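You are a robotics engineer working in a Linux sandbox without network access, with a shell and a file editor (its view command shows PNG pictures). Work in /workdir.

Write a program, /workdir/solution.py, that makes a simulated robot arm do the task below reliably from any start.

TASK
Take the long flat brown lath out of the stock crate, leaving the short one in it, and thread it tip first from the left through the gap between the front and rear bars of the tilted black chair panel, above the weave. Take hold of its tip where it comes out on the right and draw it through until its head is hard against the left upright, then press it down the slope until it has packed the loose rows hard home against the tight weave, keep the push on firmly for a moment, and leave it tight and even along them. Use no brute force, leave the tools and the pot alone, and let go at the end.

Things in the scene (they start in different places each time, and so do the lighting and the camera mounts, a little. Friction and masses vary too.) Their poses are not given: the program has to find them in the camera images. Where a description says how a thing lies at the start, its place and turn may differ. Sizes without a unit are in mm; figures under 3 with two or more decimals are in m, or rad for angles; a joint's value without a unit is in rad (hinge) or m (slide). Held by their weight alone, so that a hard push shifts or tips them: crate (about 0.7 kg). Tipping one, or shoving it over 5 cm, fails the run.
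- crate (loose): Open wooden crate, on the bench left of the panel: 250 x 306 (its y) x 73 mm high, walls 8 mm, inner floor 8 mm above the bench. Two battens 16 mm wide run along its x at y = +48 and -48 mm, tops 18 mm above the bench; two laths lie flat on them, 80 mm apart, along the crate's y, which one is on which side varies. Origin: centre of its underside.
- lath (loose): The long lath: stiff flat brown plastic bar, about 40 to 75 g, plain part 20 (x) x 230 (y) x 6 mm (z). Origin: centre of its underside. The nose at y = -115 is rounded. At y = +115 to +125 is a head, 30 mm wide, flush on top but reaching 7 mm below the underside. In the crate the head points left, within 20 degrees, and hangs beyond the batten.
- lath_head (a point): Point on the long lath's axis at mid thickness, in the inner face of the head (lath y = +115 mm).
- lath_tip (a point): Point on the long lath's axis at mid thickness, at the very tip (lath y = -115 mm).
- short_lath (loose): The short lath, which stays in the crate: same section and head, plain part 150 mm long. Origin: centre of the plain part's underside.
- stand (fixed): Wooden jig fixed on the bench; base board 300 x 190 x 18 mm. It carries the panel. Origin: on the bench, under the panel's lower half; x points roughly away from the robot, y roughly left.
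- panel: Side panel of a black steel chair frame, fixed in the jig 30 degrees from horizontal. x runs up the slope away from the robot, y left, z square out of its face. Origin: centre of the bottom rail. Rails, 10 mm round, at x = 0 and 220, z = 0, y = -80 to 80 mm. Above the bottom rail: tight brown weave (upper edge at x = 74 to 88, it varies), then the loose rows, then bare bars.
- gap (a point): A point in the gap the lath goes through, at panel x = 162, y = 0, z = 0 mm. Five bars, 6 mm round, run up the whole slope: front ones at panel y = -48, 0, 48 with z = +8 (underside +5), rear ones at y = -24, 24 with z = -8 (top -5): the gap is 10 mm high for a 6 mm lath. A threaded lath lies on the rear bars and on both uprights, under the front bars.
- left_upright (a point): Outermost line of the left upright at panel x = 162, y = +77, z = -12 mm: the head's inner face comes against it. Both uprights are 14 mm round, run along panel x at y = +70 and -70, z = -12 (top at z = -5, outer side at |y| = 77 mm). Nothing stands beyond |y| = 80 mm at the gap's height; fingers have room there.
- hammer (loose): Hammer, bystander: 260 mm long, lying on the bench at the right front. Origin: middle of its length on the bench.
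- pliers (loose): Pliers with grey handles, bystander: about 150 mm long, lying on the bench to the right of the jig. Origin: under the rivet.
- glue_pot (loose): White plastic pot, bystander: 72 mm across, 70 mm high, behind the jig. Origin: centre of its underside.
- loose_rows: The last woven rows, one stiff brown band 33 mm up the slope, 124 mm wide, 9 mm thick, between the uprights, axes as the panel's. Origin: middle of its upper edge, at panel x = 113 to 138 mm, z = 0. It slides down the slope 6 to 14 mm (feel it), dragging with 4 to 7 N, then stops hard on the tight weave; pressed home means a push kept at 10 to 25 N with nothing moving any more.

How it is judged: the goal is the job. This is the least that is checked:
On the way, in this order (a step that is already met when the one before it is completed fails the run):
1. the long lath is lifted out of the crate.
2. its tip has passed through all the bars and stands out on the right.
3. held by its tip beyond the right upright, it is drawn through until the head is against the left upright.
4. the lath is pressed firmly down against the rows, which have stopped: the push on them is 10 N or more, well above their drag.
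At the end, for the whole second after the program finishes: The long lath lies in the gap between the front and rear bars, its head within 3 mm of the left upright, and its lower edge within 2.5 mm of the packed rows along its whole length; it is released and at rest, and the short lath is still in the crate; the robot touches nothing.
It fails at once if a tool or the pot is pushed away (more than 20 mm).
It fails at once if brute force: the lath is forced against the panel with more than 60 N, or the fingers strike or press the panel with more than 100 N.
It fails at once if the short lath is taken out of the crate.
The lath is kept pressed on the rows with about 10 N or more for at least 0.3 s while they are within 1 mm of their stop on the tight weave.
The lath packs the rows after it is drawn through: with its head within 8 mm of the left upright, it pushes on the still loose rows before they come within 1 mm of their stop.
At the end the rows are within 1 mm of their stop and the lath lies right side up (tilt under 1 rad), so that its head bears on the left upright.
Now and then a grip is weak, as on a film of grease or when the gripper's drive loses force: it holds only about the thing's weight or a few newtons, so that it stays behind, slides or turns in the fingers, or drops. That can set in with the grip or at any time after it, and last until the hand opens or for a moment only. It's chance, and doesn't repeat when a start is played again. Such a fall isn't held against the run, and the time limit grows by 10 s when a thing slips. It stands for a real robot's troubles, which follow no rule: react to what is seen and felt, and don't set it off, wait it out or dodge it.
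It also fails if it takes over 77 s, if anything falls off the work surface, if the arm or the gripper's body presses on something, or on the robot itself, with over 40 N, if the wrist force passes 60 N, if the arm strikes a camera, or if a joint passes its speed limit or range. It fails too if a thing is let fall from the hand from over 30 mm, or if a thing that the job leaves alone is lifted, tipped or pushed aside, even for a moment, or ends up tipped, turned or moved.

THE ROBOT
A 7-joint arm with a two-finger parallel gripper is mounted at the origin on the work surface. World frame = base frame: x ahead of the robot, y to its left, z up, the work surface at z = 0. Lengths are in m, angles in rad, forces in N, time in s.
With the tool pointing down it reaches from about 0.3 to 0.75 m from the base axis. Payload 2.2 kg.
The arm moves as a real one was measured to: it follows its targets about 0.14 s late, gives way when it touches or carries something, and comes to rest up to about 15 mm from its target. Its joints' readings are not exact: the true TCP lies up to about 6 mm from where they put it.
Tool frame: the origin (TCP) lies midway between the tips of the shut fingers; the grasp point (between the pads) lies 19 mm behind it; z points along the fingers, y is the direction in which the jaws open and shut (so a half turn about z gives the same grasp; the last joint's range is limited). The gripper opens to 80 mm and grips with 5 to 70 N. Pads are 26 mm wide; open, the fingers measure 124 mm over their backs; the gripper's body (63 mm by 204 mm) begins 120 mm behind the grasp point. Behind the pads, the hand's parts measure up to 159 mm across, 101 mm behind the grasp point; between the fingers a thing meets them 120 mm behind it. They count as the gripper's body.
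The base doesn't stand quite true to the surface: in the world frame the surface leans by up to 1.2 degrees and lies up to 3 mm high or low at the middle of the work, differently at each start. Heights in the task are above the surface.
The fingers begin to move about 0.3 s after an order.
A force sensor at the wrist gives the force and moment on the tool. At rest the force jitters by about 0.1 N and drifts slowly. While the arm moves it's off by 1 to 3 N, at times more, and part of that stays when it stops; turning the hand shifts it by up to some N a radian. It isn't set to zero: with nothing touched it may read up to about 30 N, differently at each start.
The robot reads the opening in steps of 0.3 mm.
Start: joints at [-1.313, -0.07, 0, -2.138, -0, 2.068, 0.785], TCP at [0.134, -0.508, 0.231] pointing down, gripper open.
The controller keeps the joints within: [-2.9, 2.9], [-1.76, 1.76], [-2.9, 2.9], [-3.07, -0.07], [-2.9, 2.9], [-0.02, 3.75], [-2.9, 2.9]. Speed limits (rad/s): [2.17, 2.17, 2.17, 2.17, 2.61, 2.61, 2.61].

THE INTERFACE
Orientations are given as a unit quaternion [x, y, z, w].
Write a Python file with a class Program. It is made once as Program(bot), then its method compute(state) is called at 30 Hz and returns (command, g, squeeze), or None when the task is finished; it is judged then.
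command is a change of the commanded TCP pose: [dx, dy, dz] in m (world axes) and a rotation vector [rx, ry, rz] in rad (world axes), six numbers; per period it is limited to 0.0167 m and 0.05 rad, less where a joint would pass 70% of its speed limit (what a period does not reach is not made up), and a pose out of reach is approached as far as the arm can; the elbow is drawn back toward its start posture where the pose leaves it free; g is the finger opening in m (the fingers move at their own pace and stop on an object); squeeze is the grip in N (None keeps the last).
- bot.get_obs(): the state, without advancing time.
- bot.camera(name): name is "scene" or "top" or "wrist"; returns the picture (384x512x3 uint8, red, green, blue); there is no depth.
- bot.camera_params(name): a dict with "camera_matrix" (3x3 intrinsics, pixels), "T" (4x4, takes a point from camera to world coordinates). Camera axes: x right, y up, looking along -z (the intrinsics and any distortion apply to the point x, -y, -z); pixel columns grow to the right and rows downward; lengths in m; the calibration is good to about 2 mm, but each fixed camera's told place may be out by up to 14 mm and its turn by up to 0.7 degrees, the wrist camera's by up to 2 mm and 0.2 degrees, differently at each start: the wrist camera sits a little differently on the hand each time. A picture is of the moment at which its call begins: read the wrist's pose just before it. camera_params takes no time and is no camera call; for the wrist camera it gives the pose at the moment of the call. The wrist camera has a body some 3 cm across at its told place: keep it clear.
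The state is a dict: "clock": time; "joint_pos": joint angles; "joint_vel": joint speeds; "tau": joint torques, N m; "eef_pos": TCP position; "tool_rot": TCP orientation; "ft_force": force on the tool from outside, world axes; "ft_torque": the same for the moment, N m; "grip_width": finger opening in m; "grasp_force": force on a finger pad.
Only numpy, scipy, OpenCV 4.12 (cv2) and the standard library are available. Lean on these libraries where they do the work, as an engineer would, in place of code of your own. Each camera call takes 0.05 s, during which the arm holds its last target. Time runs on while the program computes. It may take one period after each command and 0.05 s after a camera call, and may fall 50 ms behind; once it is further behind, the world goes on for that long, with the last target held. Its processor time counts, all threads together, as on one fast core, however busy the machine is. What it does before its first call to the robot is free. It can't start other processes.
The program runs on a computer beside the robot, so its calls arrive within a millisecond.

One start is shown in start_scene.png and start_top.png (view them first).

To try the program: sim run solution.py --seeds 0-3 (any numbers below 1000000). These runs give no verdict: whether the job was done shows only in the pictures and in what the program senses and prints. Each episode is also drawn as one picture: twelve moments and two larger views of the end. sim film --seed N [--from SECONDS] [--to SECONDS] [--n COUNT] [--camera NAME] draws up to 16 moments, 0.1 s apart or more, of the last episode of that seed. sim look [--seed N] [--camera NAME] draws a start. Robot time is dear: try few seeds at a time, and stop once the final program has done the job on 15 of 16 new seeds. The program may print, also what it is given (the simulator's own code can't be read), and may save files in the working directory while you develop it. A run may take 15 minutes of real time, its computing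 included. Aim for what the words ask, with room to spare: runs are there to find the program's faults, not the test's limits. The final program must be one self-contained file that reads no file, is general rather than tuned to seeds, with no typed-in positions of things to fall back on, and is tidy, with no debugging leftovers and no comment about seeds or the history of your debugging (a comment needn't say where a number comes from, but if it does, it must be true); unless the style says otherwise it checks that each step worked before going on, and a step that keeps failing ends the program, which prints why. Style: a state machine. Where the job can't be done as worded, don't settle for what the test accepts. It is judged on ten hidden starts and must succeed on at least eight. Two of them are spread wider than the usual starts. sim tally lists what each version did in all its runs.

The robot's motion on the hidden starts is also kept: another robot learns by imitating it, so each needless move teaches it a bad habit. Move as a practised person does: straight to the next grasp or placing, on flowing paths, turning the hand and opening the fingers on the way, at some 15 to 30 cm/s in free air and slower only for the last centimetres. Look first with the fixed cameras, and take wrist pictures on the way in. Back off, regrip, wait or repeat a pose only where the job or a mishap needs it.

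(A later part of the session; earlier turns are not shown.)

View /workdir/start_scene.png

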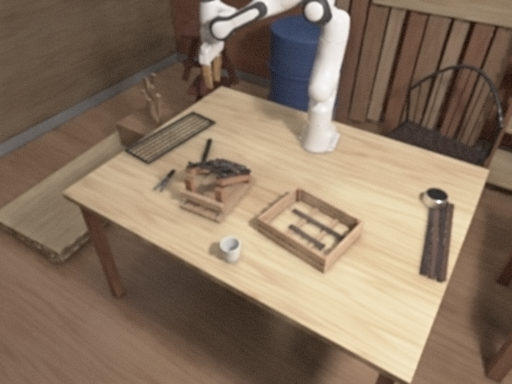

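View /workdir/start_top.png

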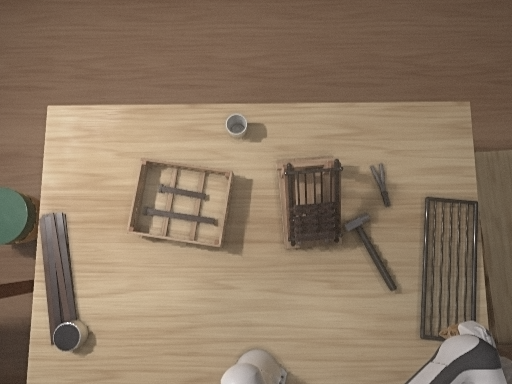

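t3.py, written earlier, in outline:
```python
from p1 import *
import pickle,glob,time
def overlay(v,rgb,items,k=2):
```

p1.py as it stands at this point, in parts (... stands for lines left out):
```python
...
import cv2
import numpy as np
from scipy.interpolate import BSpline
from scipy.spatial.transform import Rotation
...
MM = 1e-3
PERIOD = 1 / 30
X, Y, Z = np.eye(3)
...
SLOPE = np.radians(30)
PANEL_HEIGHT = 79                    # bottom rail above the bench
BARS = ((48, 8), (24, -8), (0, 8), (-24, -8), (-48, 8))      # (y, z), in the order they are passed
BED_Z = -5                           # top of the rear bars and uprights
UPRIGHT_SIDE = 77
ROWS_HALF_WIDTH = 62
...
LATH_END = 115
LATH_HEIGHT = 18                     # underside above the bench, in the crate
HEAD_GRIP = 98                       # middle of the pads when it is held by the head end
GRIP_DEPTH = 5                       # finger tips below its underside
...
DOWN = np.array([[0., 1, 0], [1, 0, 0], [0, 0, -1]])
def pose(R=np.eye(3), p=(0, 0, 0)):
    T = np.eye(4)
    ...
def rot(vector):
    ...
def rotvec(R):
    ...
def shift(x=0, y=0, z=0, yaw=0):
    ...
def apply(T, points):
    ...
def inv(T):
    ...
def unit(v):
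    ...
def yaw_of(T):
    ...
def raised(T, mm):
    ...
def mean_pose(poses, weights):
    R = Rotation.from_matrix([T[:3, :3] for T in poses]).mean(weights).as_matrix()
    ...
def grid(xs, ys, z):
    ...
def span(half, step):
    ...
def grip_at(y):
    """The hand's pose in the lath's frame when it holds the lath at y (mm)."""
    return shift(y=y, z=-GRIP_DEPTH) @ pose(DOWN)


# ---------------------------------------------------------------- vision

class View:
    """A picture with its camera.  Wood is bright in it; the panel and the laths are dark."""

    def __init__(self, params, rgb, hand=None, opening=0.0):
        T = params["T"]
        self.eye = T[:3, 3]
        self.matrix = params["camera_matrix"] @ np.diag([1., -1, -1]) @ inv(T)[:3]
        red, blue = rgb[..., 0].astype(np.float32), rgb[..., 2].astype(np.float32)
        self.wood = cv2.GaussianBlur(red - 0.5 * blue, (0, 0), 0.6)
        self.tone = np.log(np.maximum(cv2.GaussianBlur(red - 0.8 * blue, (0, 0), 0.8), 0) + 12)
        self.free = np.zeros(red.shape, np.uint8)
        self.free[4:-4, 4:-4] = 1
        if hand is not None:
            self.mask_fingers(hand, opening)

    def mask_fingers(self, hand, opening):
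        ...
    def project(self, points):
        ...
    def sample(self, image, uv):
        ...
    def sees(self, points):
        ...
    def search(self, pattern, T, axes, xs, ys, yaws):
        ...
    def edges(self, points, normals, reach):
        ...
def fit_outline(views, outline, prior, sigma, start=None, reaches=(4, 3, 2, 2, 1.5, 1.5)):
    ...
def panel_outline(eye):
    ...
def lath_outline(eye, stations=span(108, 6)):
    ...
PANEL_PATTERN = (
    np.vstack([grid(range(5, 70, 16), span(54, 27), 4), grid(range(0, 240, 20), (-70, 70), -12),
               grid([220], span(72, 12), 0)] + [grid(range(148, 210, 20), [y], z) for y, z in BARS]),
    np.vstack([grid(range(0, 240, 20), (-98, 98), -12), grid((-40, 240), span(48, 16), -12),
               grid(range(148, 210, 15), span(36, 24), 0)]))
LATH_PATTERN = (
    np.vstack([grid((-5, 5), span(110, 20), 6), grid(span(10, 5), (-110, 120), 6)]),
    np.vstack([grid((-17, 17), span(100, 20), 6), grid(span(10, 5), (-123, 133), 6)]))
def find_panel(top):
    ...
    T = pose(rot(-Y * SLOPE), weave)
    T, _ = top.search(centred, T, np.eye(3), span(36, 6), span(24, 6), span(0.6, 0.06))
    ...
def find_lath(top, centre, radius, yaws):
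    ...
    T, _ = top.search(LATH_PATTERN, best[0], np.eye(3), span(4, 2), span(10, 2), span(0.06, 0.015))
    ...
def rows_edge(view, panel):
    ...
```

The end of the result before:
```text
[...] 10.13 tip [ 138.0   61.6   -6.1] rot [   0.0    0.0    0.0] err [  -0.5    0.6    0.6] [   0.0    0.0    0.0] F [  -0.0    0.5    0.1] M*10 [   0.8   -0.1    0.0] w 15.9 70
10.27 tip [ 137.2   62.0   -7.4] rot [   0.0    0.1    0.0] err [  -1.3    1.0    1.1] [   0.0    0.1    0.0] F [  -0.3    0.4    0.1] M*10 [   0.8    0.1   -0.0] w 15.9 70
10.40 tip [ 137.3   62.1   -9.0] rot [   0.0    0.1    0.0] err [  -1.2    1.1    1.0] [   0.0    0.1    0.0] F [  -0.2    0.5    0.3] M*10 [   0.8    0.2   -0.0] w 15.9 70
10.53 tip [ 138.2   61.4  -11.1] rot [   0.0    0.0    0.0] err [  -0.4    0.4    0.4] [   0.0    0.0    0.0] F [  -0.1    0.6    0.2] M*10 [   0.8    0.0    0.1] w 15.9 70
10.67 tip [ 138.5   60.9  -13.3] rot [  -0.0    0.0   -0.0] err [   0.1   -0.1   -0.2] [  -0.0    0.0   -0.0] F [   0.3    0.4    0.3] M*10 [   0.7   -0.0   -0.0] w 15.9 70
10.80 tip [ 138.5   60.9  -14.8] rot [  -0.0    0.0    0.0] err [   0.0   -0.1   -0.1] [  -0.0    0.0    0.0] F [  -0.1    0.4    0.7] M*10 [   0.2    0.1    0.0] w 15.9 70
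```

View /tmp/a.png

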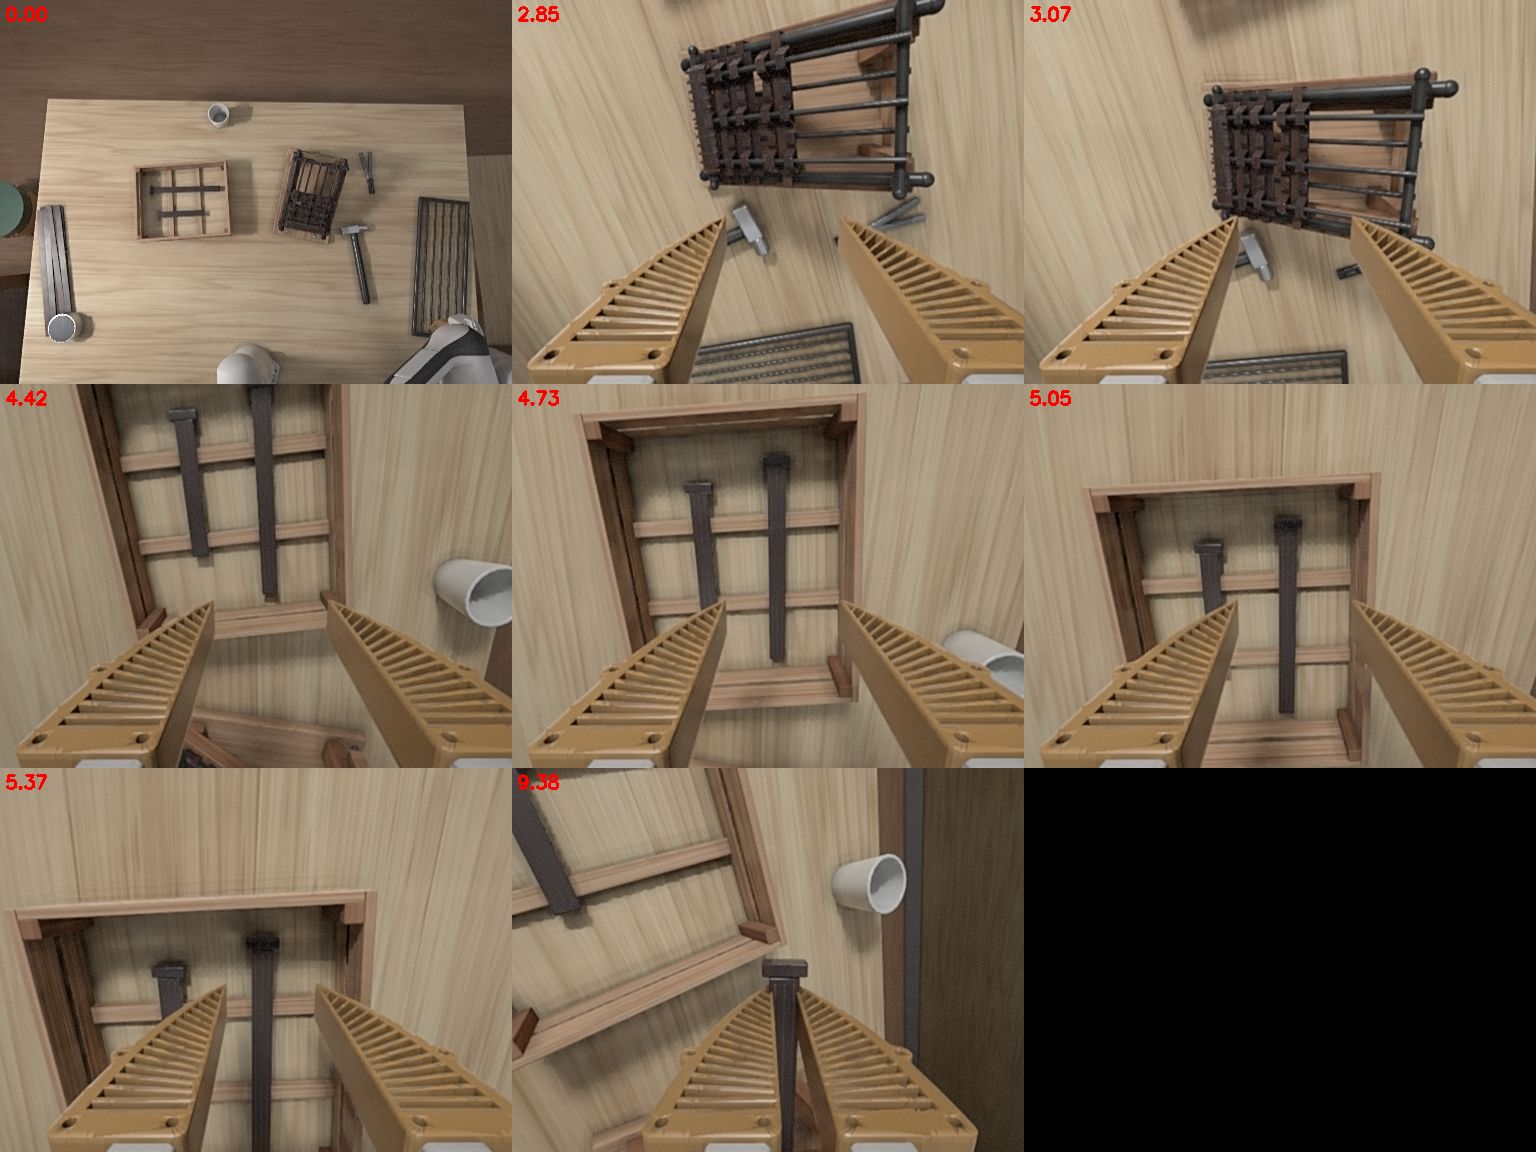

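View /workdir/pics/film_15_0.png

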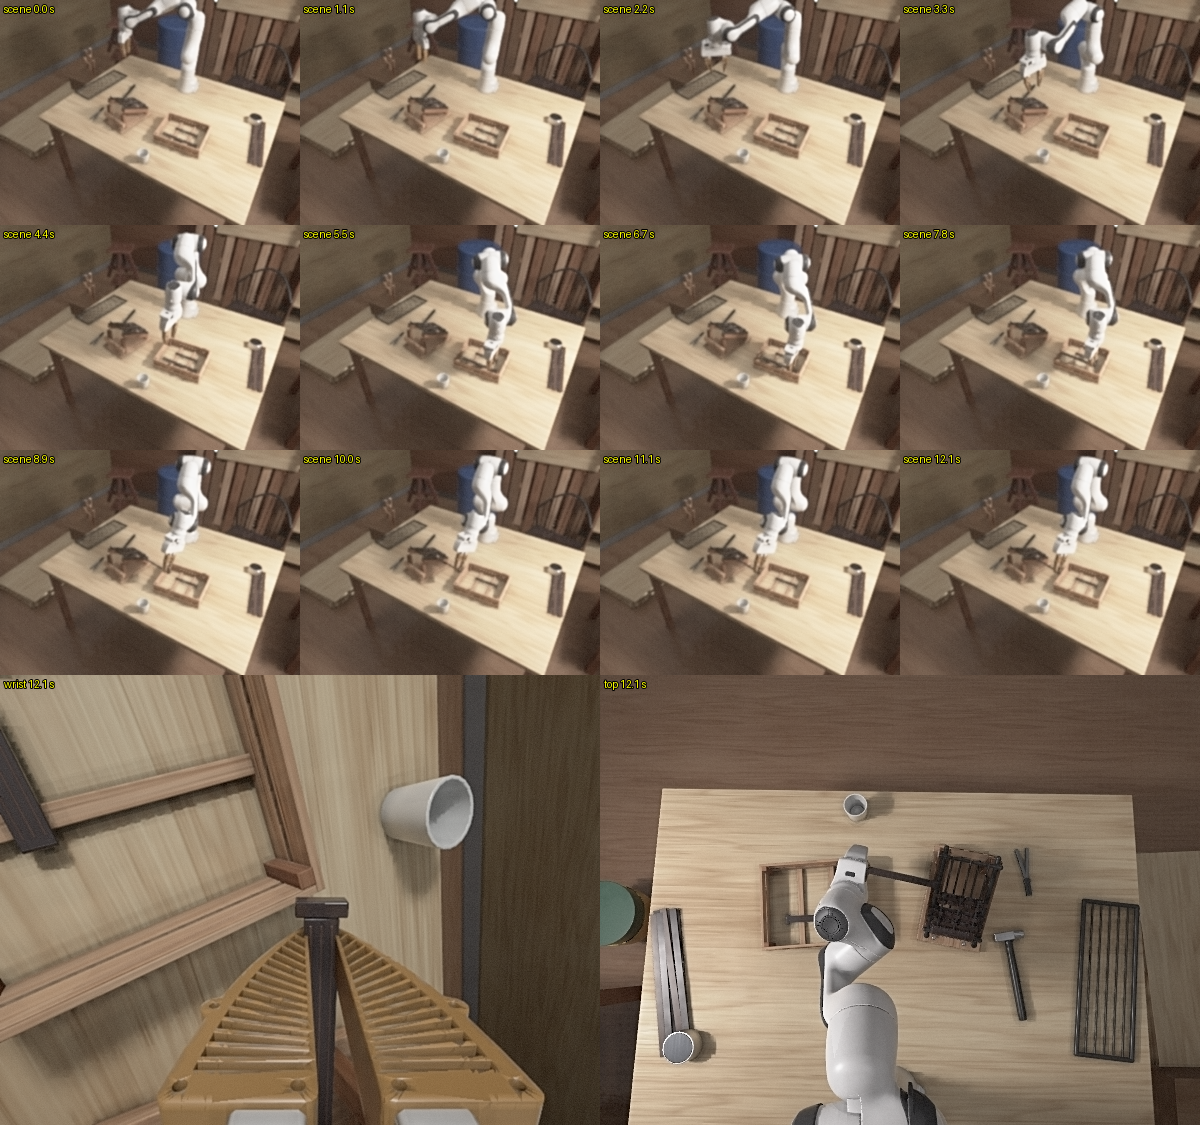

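```bash
cd /workdir; cat > t4.py <<'E'
from t3 import *
log,pics=pickle.load(open('d/run_e07a.pkl','rb'))
H=[pose(Rotation.from_quat(p[0]['tool_rot']).as_matrix(),p[0]['eef_pos']) for p in pics]
V=[View(p[1],p[2],h,p[0]['grip_width']) for p,h in zip(pics,H)]
L=pose(Rotation.from_euler('ZYX',[2,.36,.6],degrees=True).as_matrix(),[.581,.217,.022]);ims=[]
for i in (3,4,5,6):
    T,n,sh=fit_outline([V[i]],lath_outline,L,[.02,.02,.02,.002,.002,.1]);print(i,show(T),n,sh,V[i].eye*1e3)
    ims.append(overlay(V[i],pics[i][2],[(lath_outline,T)],4)[:,850:1250])
for ids in ((3,4),(4,5),(5,6),(3,4,5),(4,5,6)):
    T,n,sh=fit_outline([V[i] for i in ids],lath_outline,L,[.02,.02,.02,.01,.002,.1]);print(ids,show(T),n,sh)
V[7].free[:]=1
T,n,sh=fit_outline([V[7]],lath_outline,H[7]@inv(shift(y=102,z=-8)@pose(DOWN)),[.002,.02,.02,.05,.002,.1]);print(show(inv(T)@H[7]@pose(DOWN)),n,sh)
ims.append(overlay(V[7],pics[7][2],[(lath_outline,T)],4)[:,900:1300])
cv2.imwrite('/tmp/a.png',np.hstack(ims))
E
python3 t4.py
cat > t5.py <<'E'
from p1 import *
import pickle
from scipy.optimize import least_squares
from scipy.signal import lsim
log,pics=pickle.load(open('d/run_e07a.pkl','rb'))
t=np.array([l['st']['clock'] for l in log]);c=np.array([l['cmd'][:3,3] for l in log]);h=np.array([l['hand'][:3,3] for l in log])
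def sim(x,c):
    d,w,z,f=x;dt=.002;p=c[0];v=0;tt=np.arange(0,t[-1],dt);u=c[np.maximum(np.searchsorted(t,tt-d,'right')-1,0)];u=np.interp(tt-d,t+.017,c);o=[]
    for ui in u:
        v+=dt*(w*w*(ui-p-f*1e-3*np.tanh(v/.01))-2*z*w*v);p+=v*dt;o.append(p)
    return np.interp(t,tt,o)
m=(t<5.9)|(t>7.6)
for k in range(3):
    r=least_squares(lambda x:(sim(x,c[:,k])-h[:,k])[m]*1e3,[.03,12,.7,3],diff_step=1e-3);print(k,r.x,r.fun.std())
E
python3 t5.py
```

View /tmp/a.png

```text
3 (array([581.11, 209.95,  19.34]), array([2.  , 0.36, 0.6 ])) 64 0.6597938144329897 [566.01 223.56 366.75]
4 (array([581.51, 211.76,  16.03]), array([2.05, 0.36, 0.6 ])) 73 0.7525773195876289 [567.77 299.38 346.58]
5 (array([580.95, 220.51,  23.25]), array([2.04, 0.36, 0.6 ])) 75 0.7731958762886598 [566.81 362.31 325.59]
6 (array([581.62, 216.15,  18.2 ]), array([1.97, 0.36, 0.6 ])) 73 0.8390804597701149 [569.18 389.64 270.75]
(3, 4) (array([581.96, 205.24,   5.23]), array([2.  , 0.36, 0.61])) 136 0.7010309278350515
(4, 5) (array([582.08, 205.14,   4.93]), array([2.03, 0.36, 0.68])) 134 0.6907216494845361
(5, 6) (array([581.53, 215.55,  17.16]), array([1.98, 0.37, 0.55])) 152 0.8260869565217391
(3, 4, 5) (array([582.09, 204.69,   3.69]), array([2.01, 0.36, 0.61])) 199 0.6838487972508591
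(4, 5, 6) (array([581.58, 214.07,  15.01]), array([2.  , 0.37, 0.42])) 221 0.7864768683274022
(array([ -0.99,  99.69, -11.89]), array([0.32, 0.  , 0.56])) 31 0.5166666666666667
0 [-0.01997538 10.62065755  1.17125407 -4.49309478] 8.186597016624704
1 [0.01099407 9.52942562 0.68615383 0.47771896] 2.8875574323704067
2 [0.02362028 8.150837   0.55903515 2.95276694] 2.157225010927469
```

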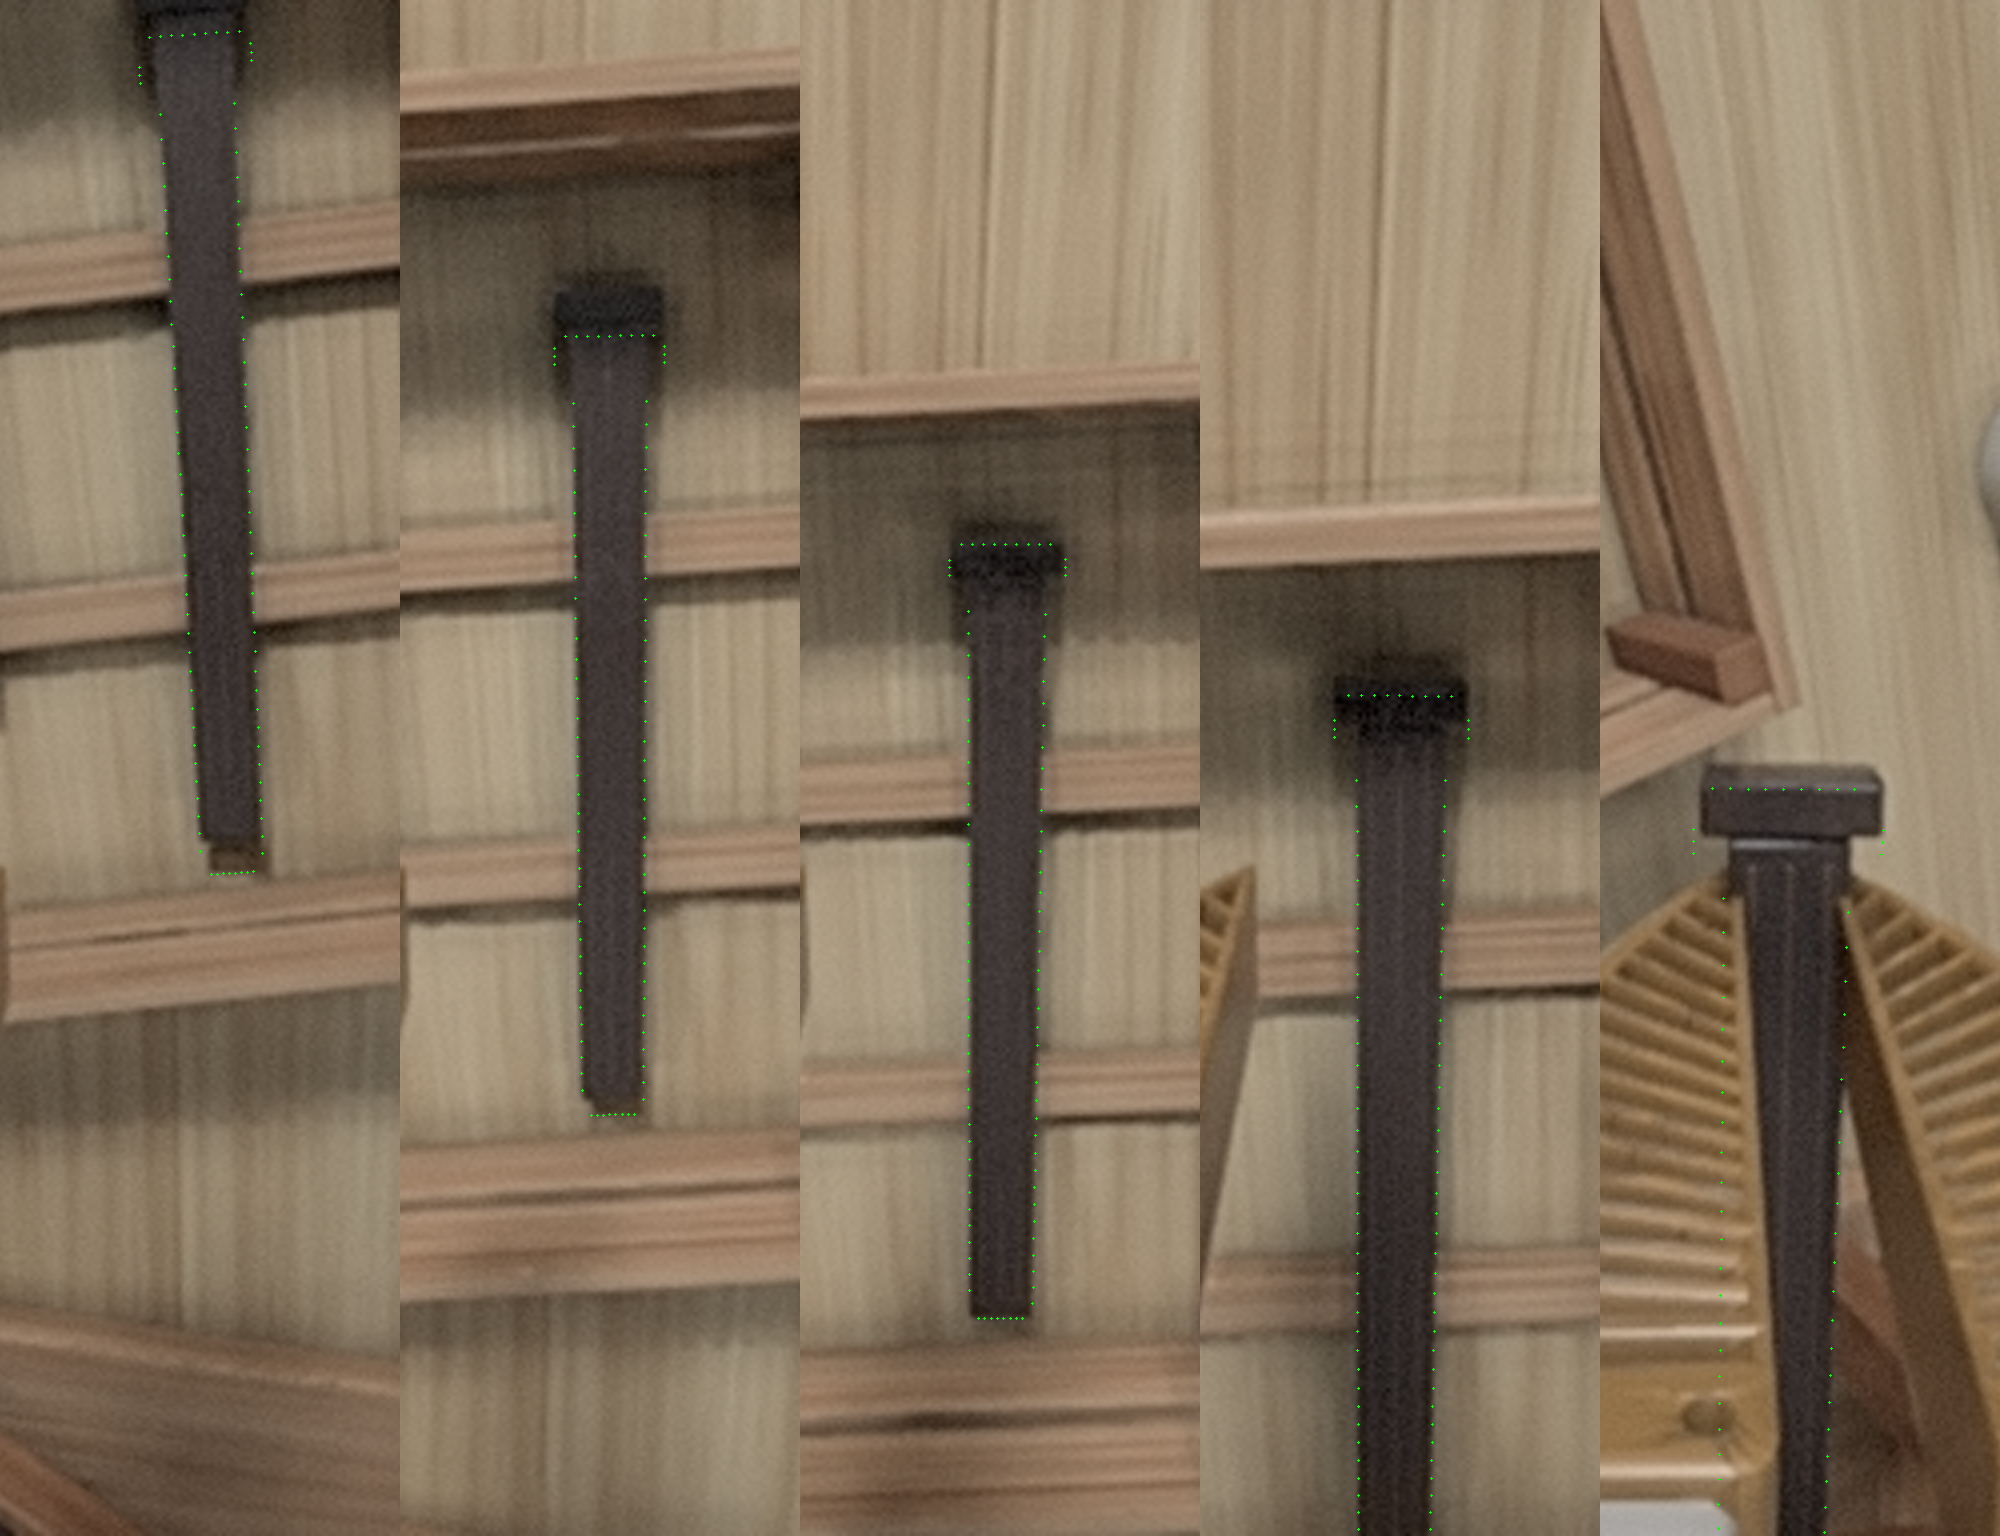

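```bash
cd /workdir; cat > t6.py <<'E'
from t3 import *
log,pics=pickle.load(open('d/run_e07a.pkl','rb'))
ims=[]
for i in (3,4,5,6):
    f=pics[i][2].astype('f4')[:,215:315]
    c=cv2.GaussianBlur((f[...,0]+f[...,1])/2-f[...,2],(0,0),.7)
    ims.append(cv2.resize(np.clip(c*5+60,0,255).astype('u1'),None,fx=4,fy=4,interpolation=cv2.INTER_CUBIC))
cv2.imwrite('/tmp/a.png',np.hstack(ims))
print(pics[3][2][200:224:1,270].T);print(pics[4][2][62:90:1,265].T);print(pics[4][2][200,252:280].T)
E
python3 t6.py
```

View /tmp/a.png

```text
[[ 57  55  61  66  57  60  57  66  58  50  53  54  57  71  81  85  80  86 109 128 136 131 125 135]
 [ 49  48  54  60  51  53  50  59  50  41  42  42  44  57  66  69  64  71  94 113 119 113 105 113]
 [ 48  47  53  58  49  52  48  56  46  35  33  31  32  43  51  53  47  53  75  93  99  93  84  91]]
[[68 60 75 64 62 59 46 53 57 48 43 42 32 40 39 36 40 32 31 29 39 42 49 53 48 54 58 57]
 [59 51 66 56 54 51 39 46 50 43 38 38 29 38 37 34 37 30 29 27 36 39 45 49 43 49 52 51]
 [47 39 54 44 43 41 29 37 43 36 34 35 28 37 36 34 37 30 29 26 36 39 45 49 42 48 51 50]]
[[150 151 146 145 131  78  62  64  61  60  66  65  70  66  67  62  63  64  64  59  55  68  99 121 134 146 153 151]
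 [137 139 135 134 121  68  54  56  53  52  58  58  62  58  59  54  55  56  56  50  46  59  89 109 121 132 139 137]
 [115 118 115 117 108  59  48  52  51  50  57  56  60  56  58  53  53  54  53  47  40  49  76  93 102 112 117 114]]
```

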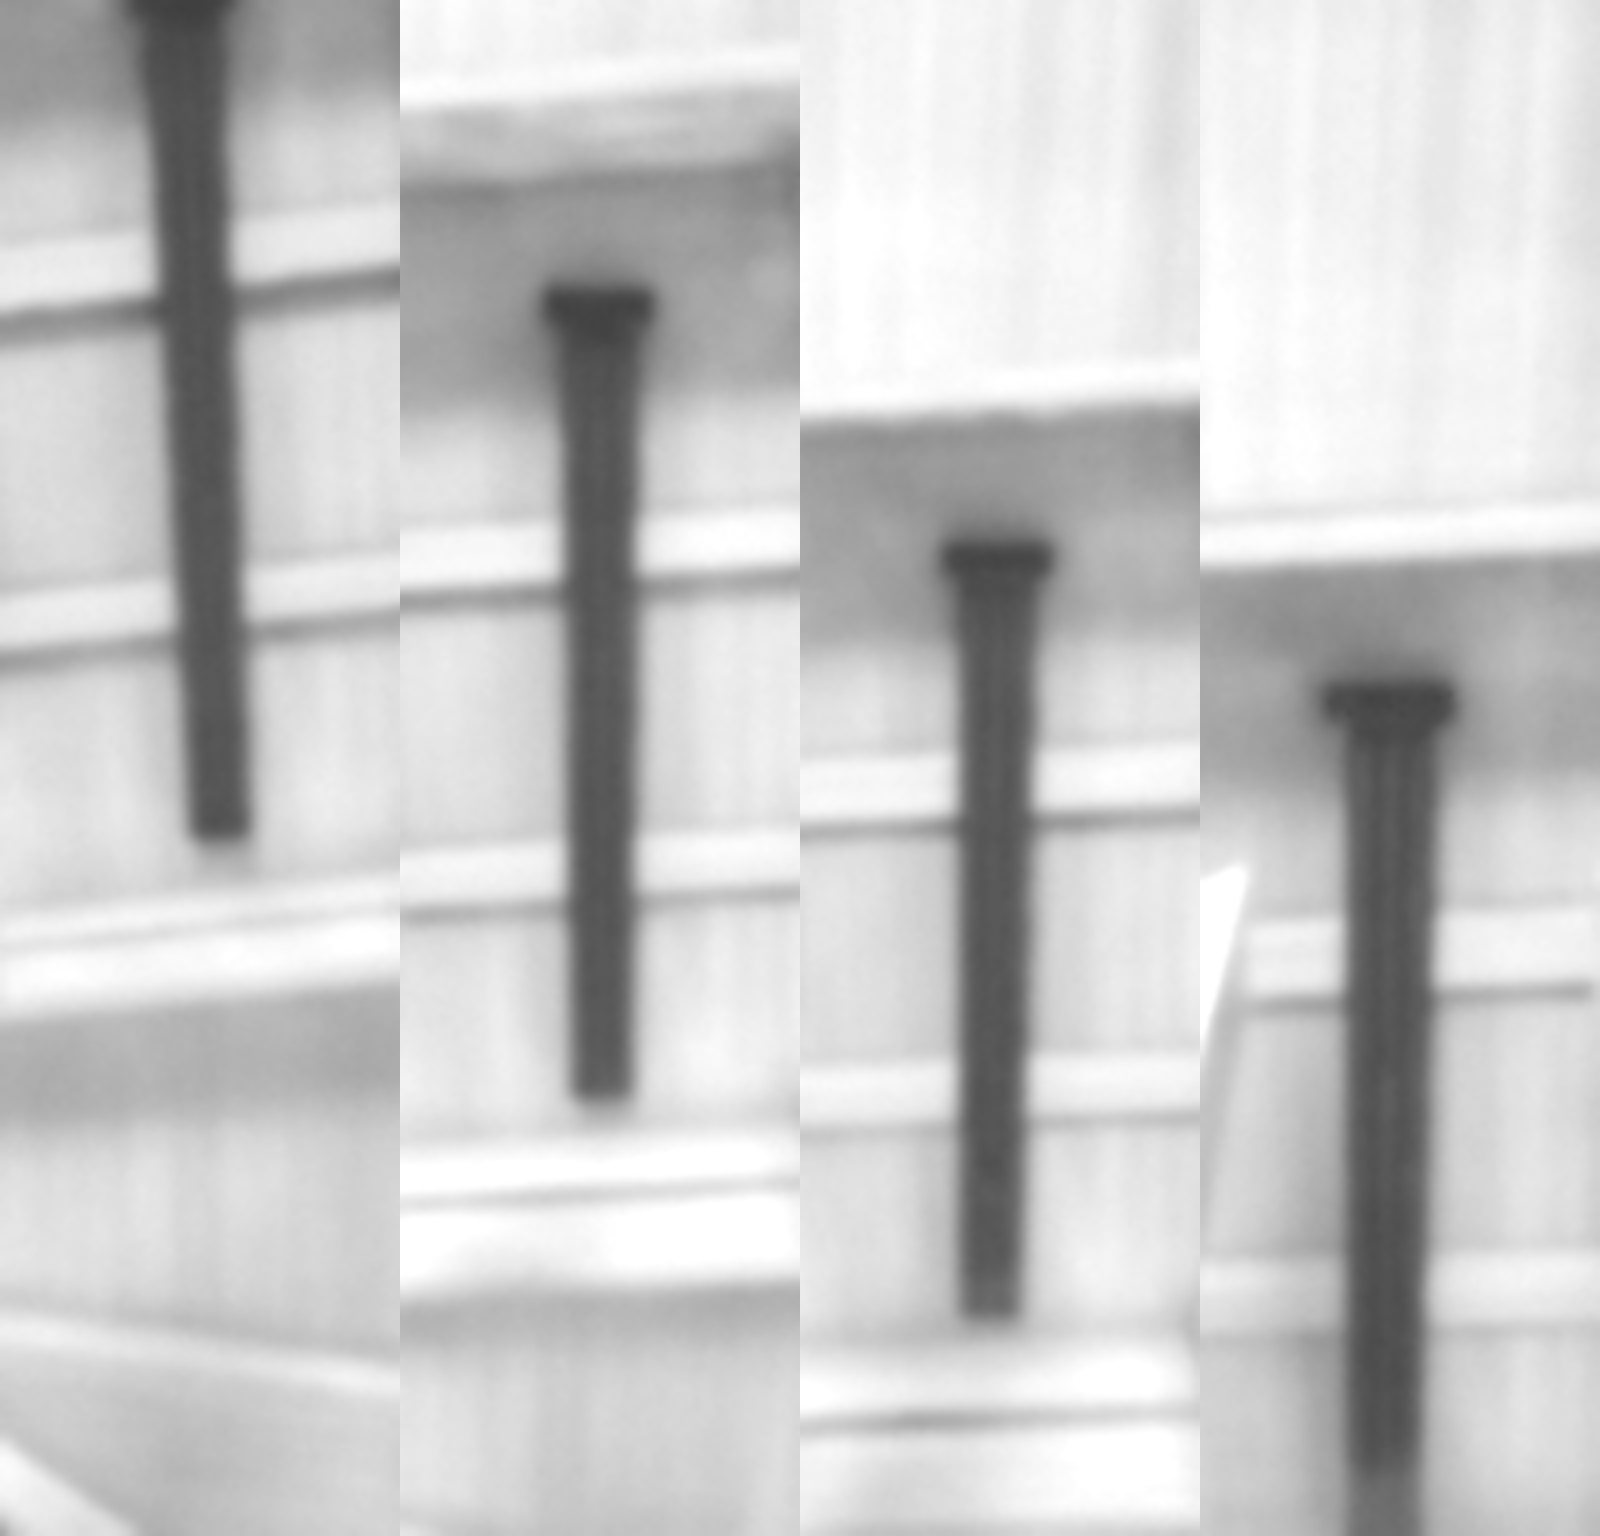

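```bash
cd /workdir; python3 - <<'E'
s=open('p1.py').read()
a=s.index('        red, blue =');b=s.index('        self.free[4:-4')
s=s[:a]+'''        self.wood = cv2.GaussianBlur(cv2.transform(rgb.astype(np.float32), np.array([[0.7, 0.3, -0.97]])), (0, 0), 0.5)
        self.tone = np.log(np.maximum(self.wood, 0) + 10)
        self.free = np.zeros(self.wood.shape, np.uint8)
'''+s[b:]
s=s.replace("(at > 4)","(at > 1.5)").replace("at / 20","at / 6")
s=s.replace('"""A picture with its camera.  Wood is bright in it; the panel and the laths are dark."""','''"""A picture with its camera.

    Only its yellowness is kept: wood is light in it, even in shadow; the panel and the laths are dark.
    """''')
open('p1.py','w').write(s)
E
python3 t3.py | cut -c1-200; python3 t4.py
```

View /tmp/a.png

```text
d/start_09907c.pkl (array([ 441.62, -167.23,   79.  ]), array([ -8.59, -30.  ,  -0.  ])) 0.7033098935304278 (array([464.56, 195.92,  18.  ]), array([-8.59,  0.  ,  0.  ])) 0.68138105 [-0.06  0.36 -0.0
d/start_0f4aa0.pkl (array([ 374.74, -185.47,   79.  ]), array([ -9.45, -30.  ,   0.  ])) 0.7737018621571896 (array([412.28, 206.64,  18.  ]), array([-8.59,  0.  ,  0.  ])) 0.6388855 [-0.05  0.39 -0.04
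d/start_120cbc.pkl (array([ 392.41, -246.22,   79.  ]), array([  6.88, -30.  ,   0.  ])) 0.7018344243915711 (array([493.42, 197.22,  18.  ]), array([6.3, 0. , 0. ])) 0.6532381 [ 0.1   0.43 -0.13] 0.01
d/start_3075f4.pkl (array([ 480.41, -148.22,   79.  ]), array([  6.88, -30.  ,   0.  ])) 0.7100393655273445 (array([628.59, 190.91,  18.  ]), array([-4.87,  0.  ,  0.  ])) 0.588704 [ 0.13  0.32 -0.15]
d/start_458b06.pkl (array([ 513.25, -152.33,   79.  ]), array([ -5.16, -30.  ,   0.  ])) 0.7166947582230079 (array([586.99, 192.82,  18.  ]), array([-12.61,   0.  ,   0.  ])) 0.64743114 [ 0.01  0.35 -
d/start_546be6.pkl (array([451.02,  10.93,  79.  ]), array([ 11.17, -30.  ,   0.  ])) 0.8163166246233273 (array([467.88, 361.74,  18.  ]), array([-2.29,  0.  ,  0.  ])) 0.6367767 [ 0.04  0.34 -0.1 ] 0
d/start_5d2899.pkl (array([ 479.13, -175.12,   79.  ]), array([  3.44, -30.  ,  -0.  ])) 0.7802009450950913 (array([593.46, 229.45,  18.  ]), array([-8.02,  0.  ,  0.  ])) 0.64417154 [ 0.09  0.4  -0.1
d/start_73cd25.pkl (array([ 396.51, -210.01,   79.  ]), array([ -7.73, -30.  ,   0.  ])) 0.5693617960904649 (array([402.5 , 168.79,  18.  ]), array([7.16, 0.  , 0.  ])) 0.5139258 [-0.07  0.38 -0.03] 0
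d/start_7d3ee2.pkl (array([ 421.06, -153.44,   79.  ]), array([ -1.72, -30.  ,   0.  ])) 0.524116624939873 (array([562.22, 252.01,  18.  ]), array([-2.29,  0.  ,  0.  ])) 0.49770764 [ 0.08  0.41 -0.12
d/start_92d1b8.pkl (array([ 456.74, -142.47,   79.  ]), array([ -9.45, -30.  ,   0.  ])) 0.7365076858403485 (array([598.45, 252.75,  18.  ]), array([-12.61,   0.  ,   0.  ])) 0.64594805 [ 0.03  0.41 -
d/start_94b042.pkl (array([ 514.32, -165.55,   79.  ]), array([ -6.02, -30.  ,  -0.  ])) 0.759207161689774 (array([530.57, 189.15,  18.  ]), array([6.3, 0. , 0. ])) 0.69274914 [-0.05  0.35 -0.04] 0.04
d/start_f6112e.pkl (array([ 449.02, -167.93,   79.  ]), array([-11.17, -30.  ,   0.  ])) 0.6868199364058962 (array([584.34, 228.8 ,  18.  ]), array([1.43, 0.  , 0.  ])) 0.626879 [ 0.02  0.42 -0.08] 0.
1 0.6833300739468946 (array([ 440.61, -199.72,   86.22]), array([-17.36, -29.98,   1.4 ])) 4 0.14285714285714285 None 0.006787538528442383 0.0068399906158447266
2 1.0285325560356795 (array([ 444.83, -170.29,   80.01]), array([-11.96, -29.67,   0.84])) 111 0.69375 120.5 0.0070726871490478516 0.007198810577392578
3 1.0377213744441418 (array([ 444.91, -170.51,   79.82]), array([-11.94, -29.74,   0.83])) 118 0.7329192546583851 120.5 0.006658077239990234 0.006890535354614258
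4 0.9938015000199489 (array([ 447.28, -170.61,   79.45]), array([-11.71, -29.87,   0.55])) 127 0.6684210526315789 121.0 0.00665283203125 0.006833553314208984
5 1.114146761337926 (array([ 447.95, -169.81,   79.72]), array([-11.77, -29.5 ,   0.77])) 82 0.6165413533834586 120.5 0.006819009780883789 0.007136106491088867
6 1.0684433404250995 (array([ 446.81, -171.24,   79.28]), array([-11.77, -29.55,   0.54])) 107 0.7328767123287672 120.5 0.006523847579956055 0.0069637298583984375
7 1.000760746601979 (array([ 446.79, -171.18,   79.86]), array([-11.7 , -29.48,  -0.01])) 69 0.6272727272727273 None 0.006715536117553711 0.00675654411315918
[8] 0.7911098842221826 (array([583.16, 222.84,  17.36]), array([ 1.98, -0.  ,  0.04])) 39 0.6724137931034483
[9] 0.8224418732226488 (array([583.97, 226.18,  16.75]), array([ 1.78, -0.  , -0.04])) 44 0.6376811594202898
[10] 0.8349693277233765 (array([583.57, 225.99,  17.86]), array([1.96, 0.  , 0.08])) 44 0.6470588235294118
[11] 0.8258164577534517 (array([585.02, 222.21,  17.4 ]), array([ 1.93,  0.  , -0.  ])) 30 0.75
[8, 9, 11] 0.8258164577534517 (array([579.89, 223.39,  27.98]), array([ 1.9 , -0.  ,  0.22])) 109 0.6687116564417178
3 (array([580.42, 223.19,  25.44]), array([2.  , 0.36, 0.6 ])) 61 0.7349397590361446 [566.01 223.56 366.75]
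4 (array([581.36, 217.32,  15.2 ]), array([2.  , 0.36, 0.6 ])) 59 0.6082474226804123 [567.77 299.38 346.58]
5 (array([580.88, 221.24,  24.4 ]), array([2.02, 0.36, 0.6 ])) 69 0.711340206185567 [566.81 362.31 325.59]
6 (array([581.42, 220.2 ,  21.25]), array([1.97, 0.36, 0.6 ])) 72 0.8275862068965517 [569.18 389.64 270.75]
(3, 4) (array([580.72, 222.55,  23.25]), array([1.99, 0.36, 0.45])) 127 0.7016574585635359
(4, 5) (array([580.84, 221.72,  25.3 ]), array([2.02, 0.36, 0.87])) 135 0.6958762886597938
(5, 6) (array([581.14, 221.03,  23.85]), array([1.94, 0.38, 0.54])) 130 0.7065217391304348
(3, 4, 5) (array([580.76, 222.14,  25.13]), array([1.99, 0.36, 0.69])) 191 0.6870503597122302
(4, 5, 6) (array([581.05, 221.19,  23.86]), array([1.97, 0.38, 0.59])) 203 0.7224199288256228
(array([ -0.61,  96.77, -13.5 ]), array([-0.01, -0.  , -0.04])) 16 0.26666666666666666
```

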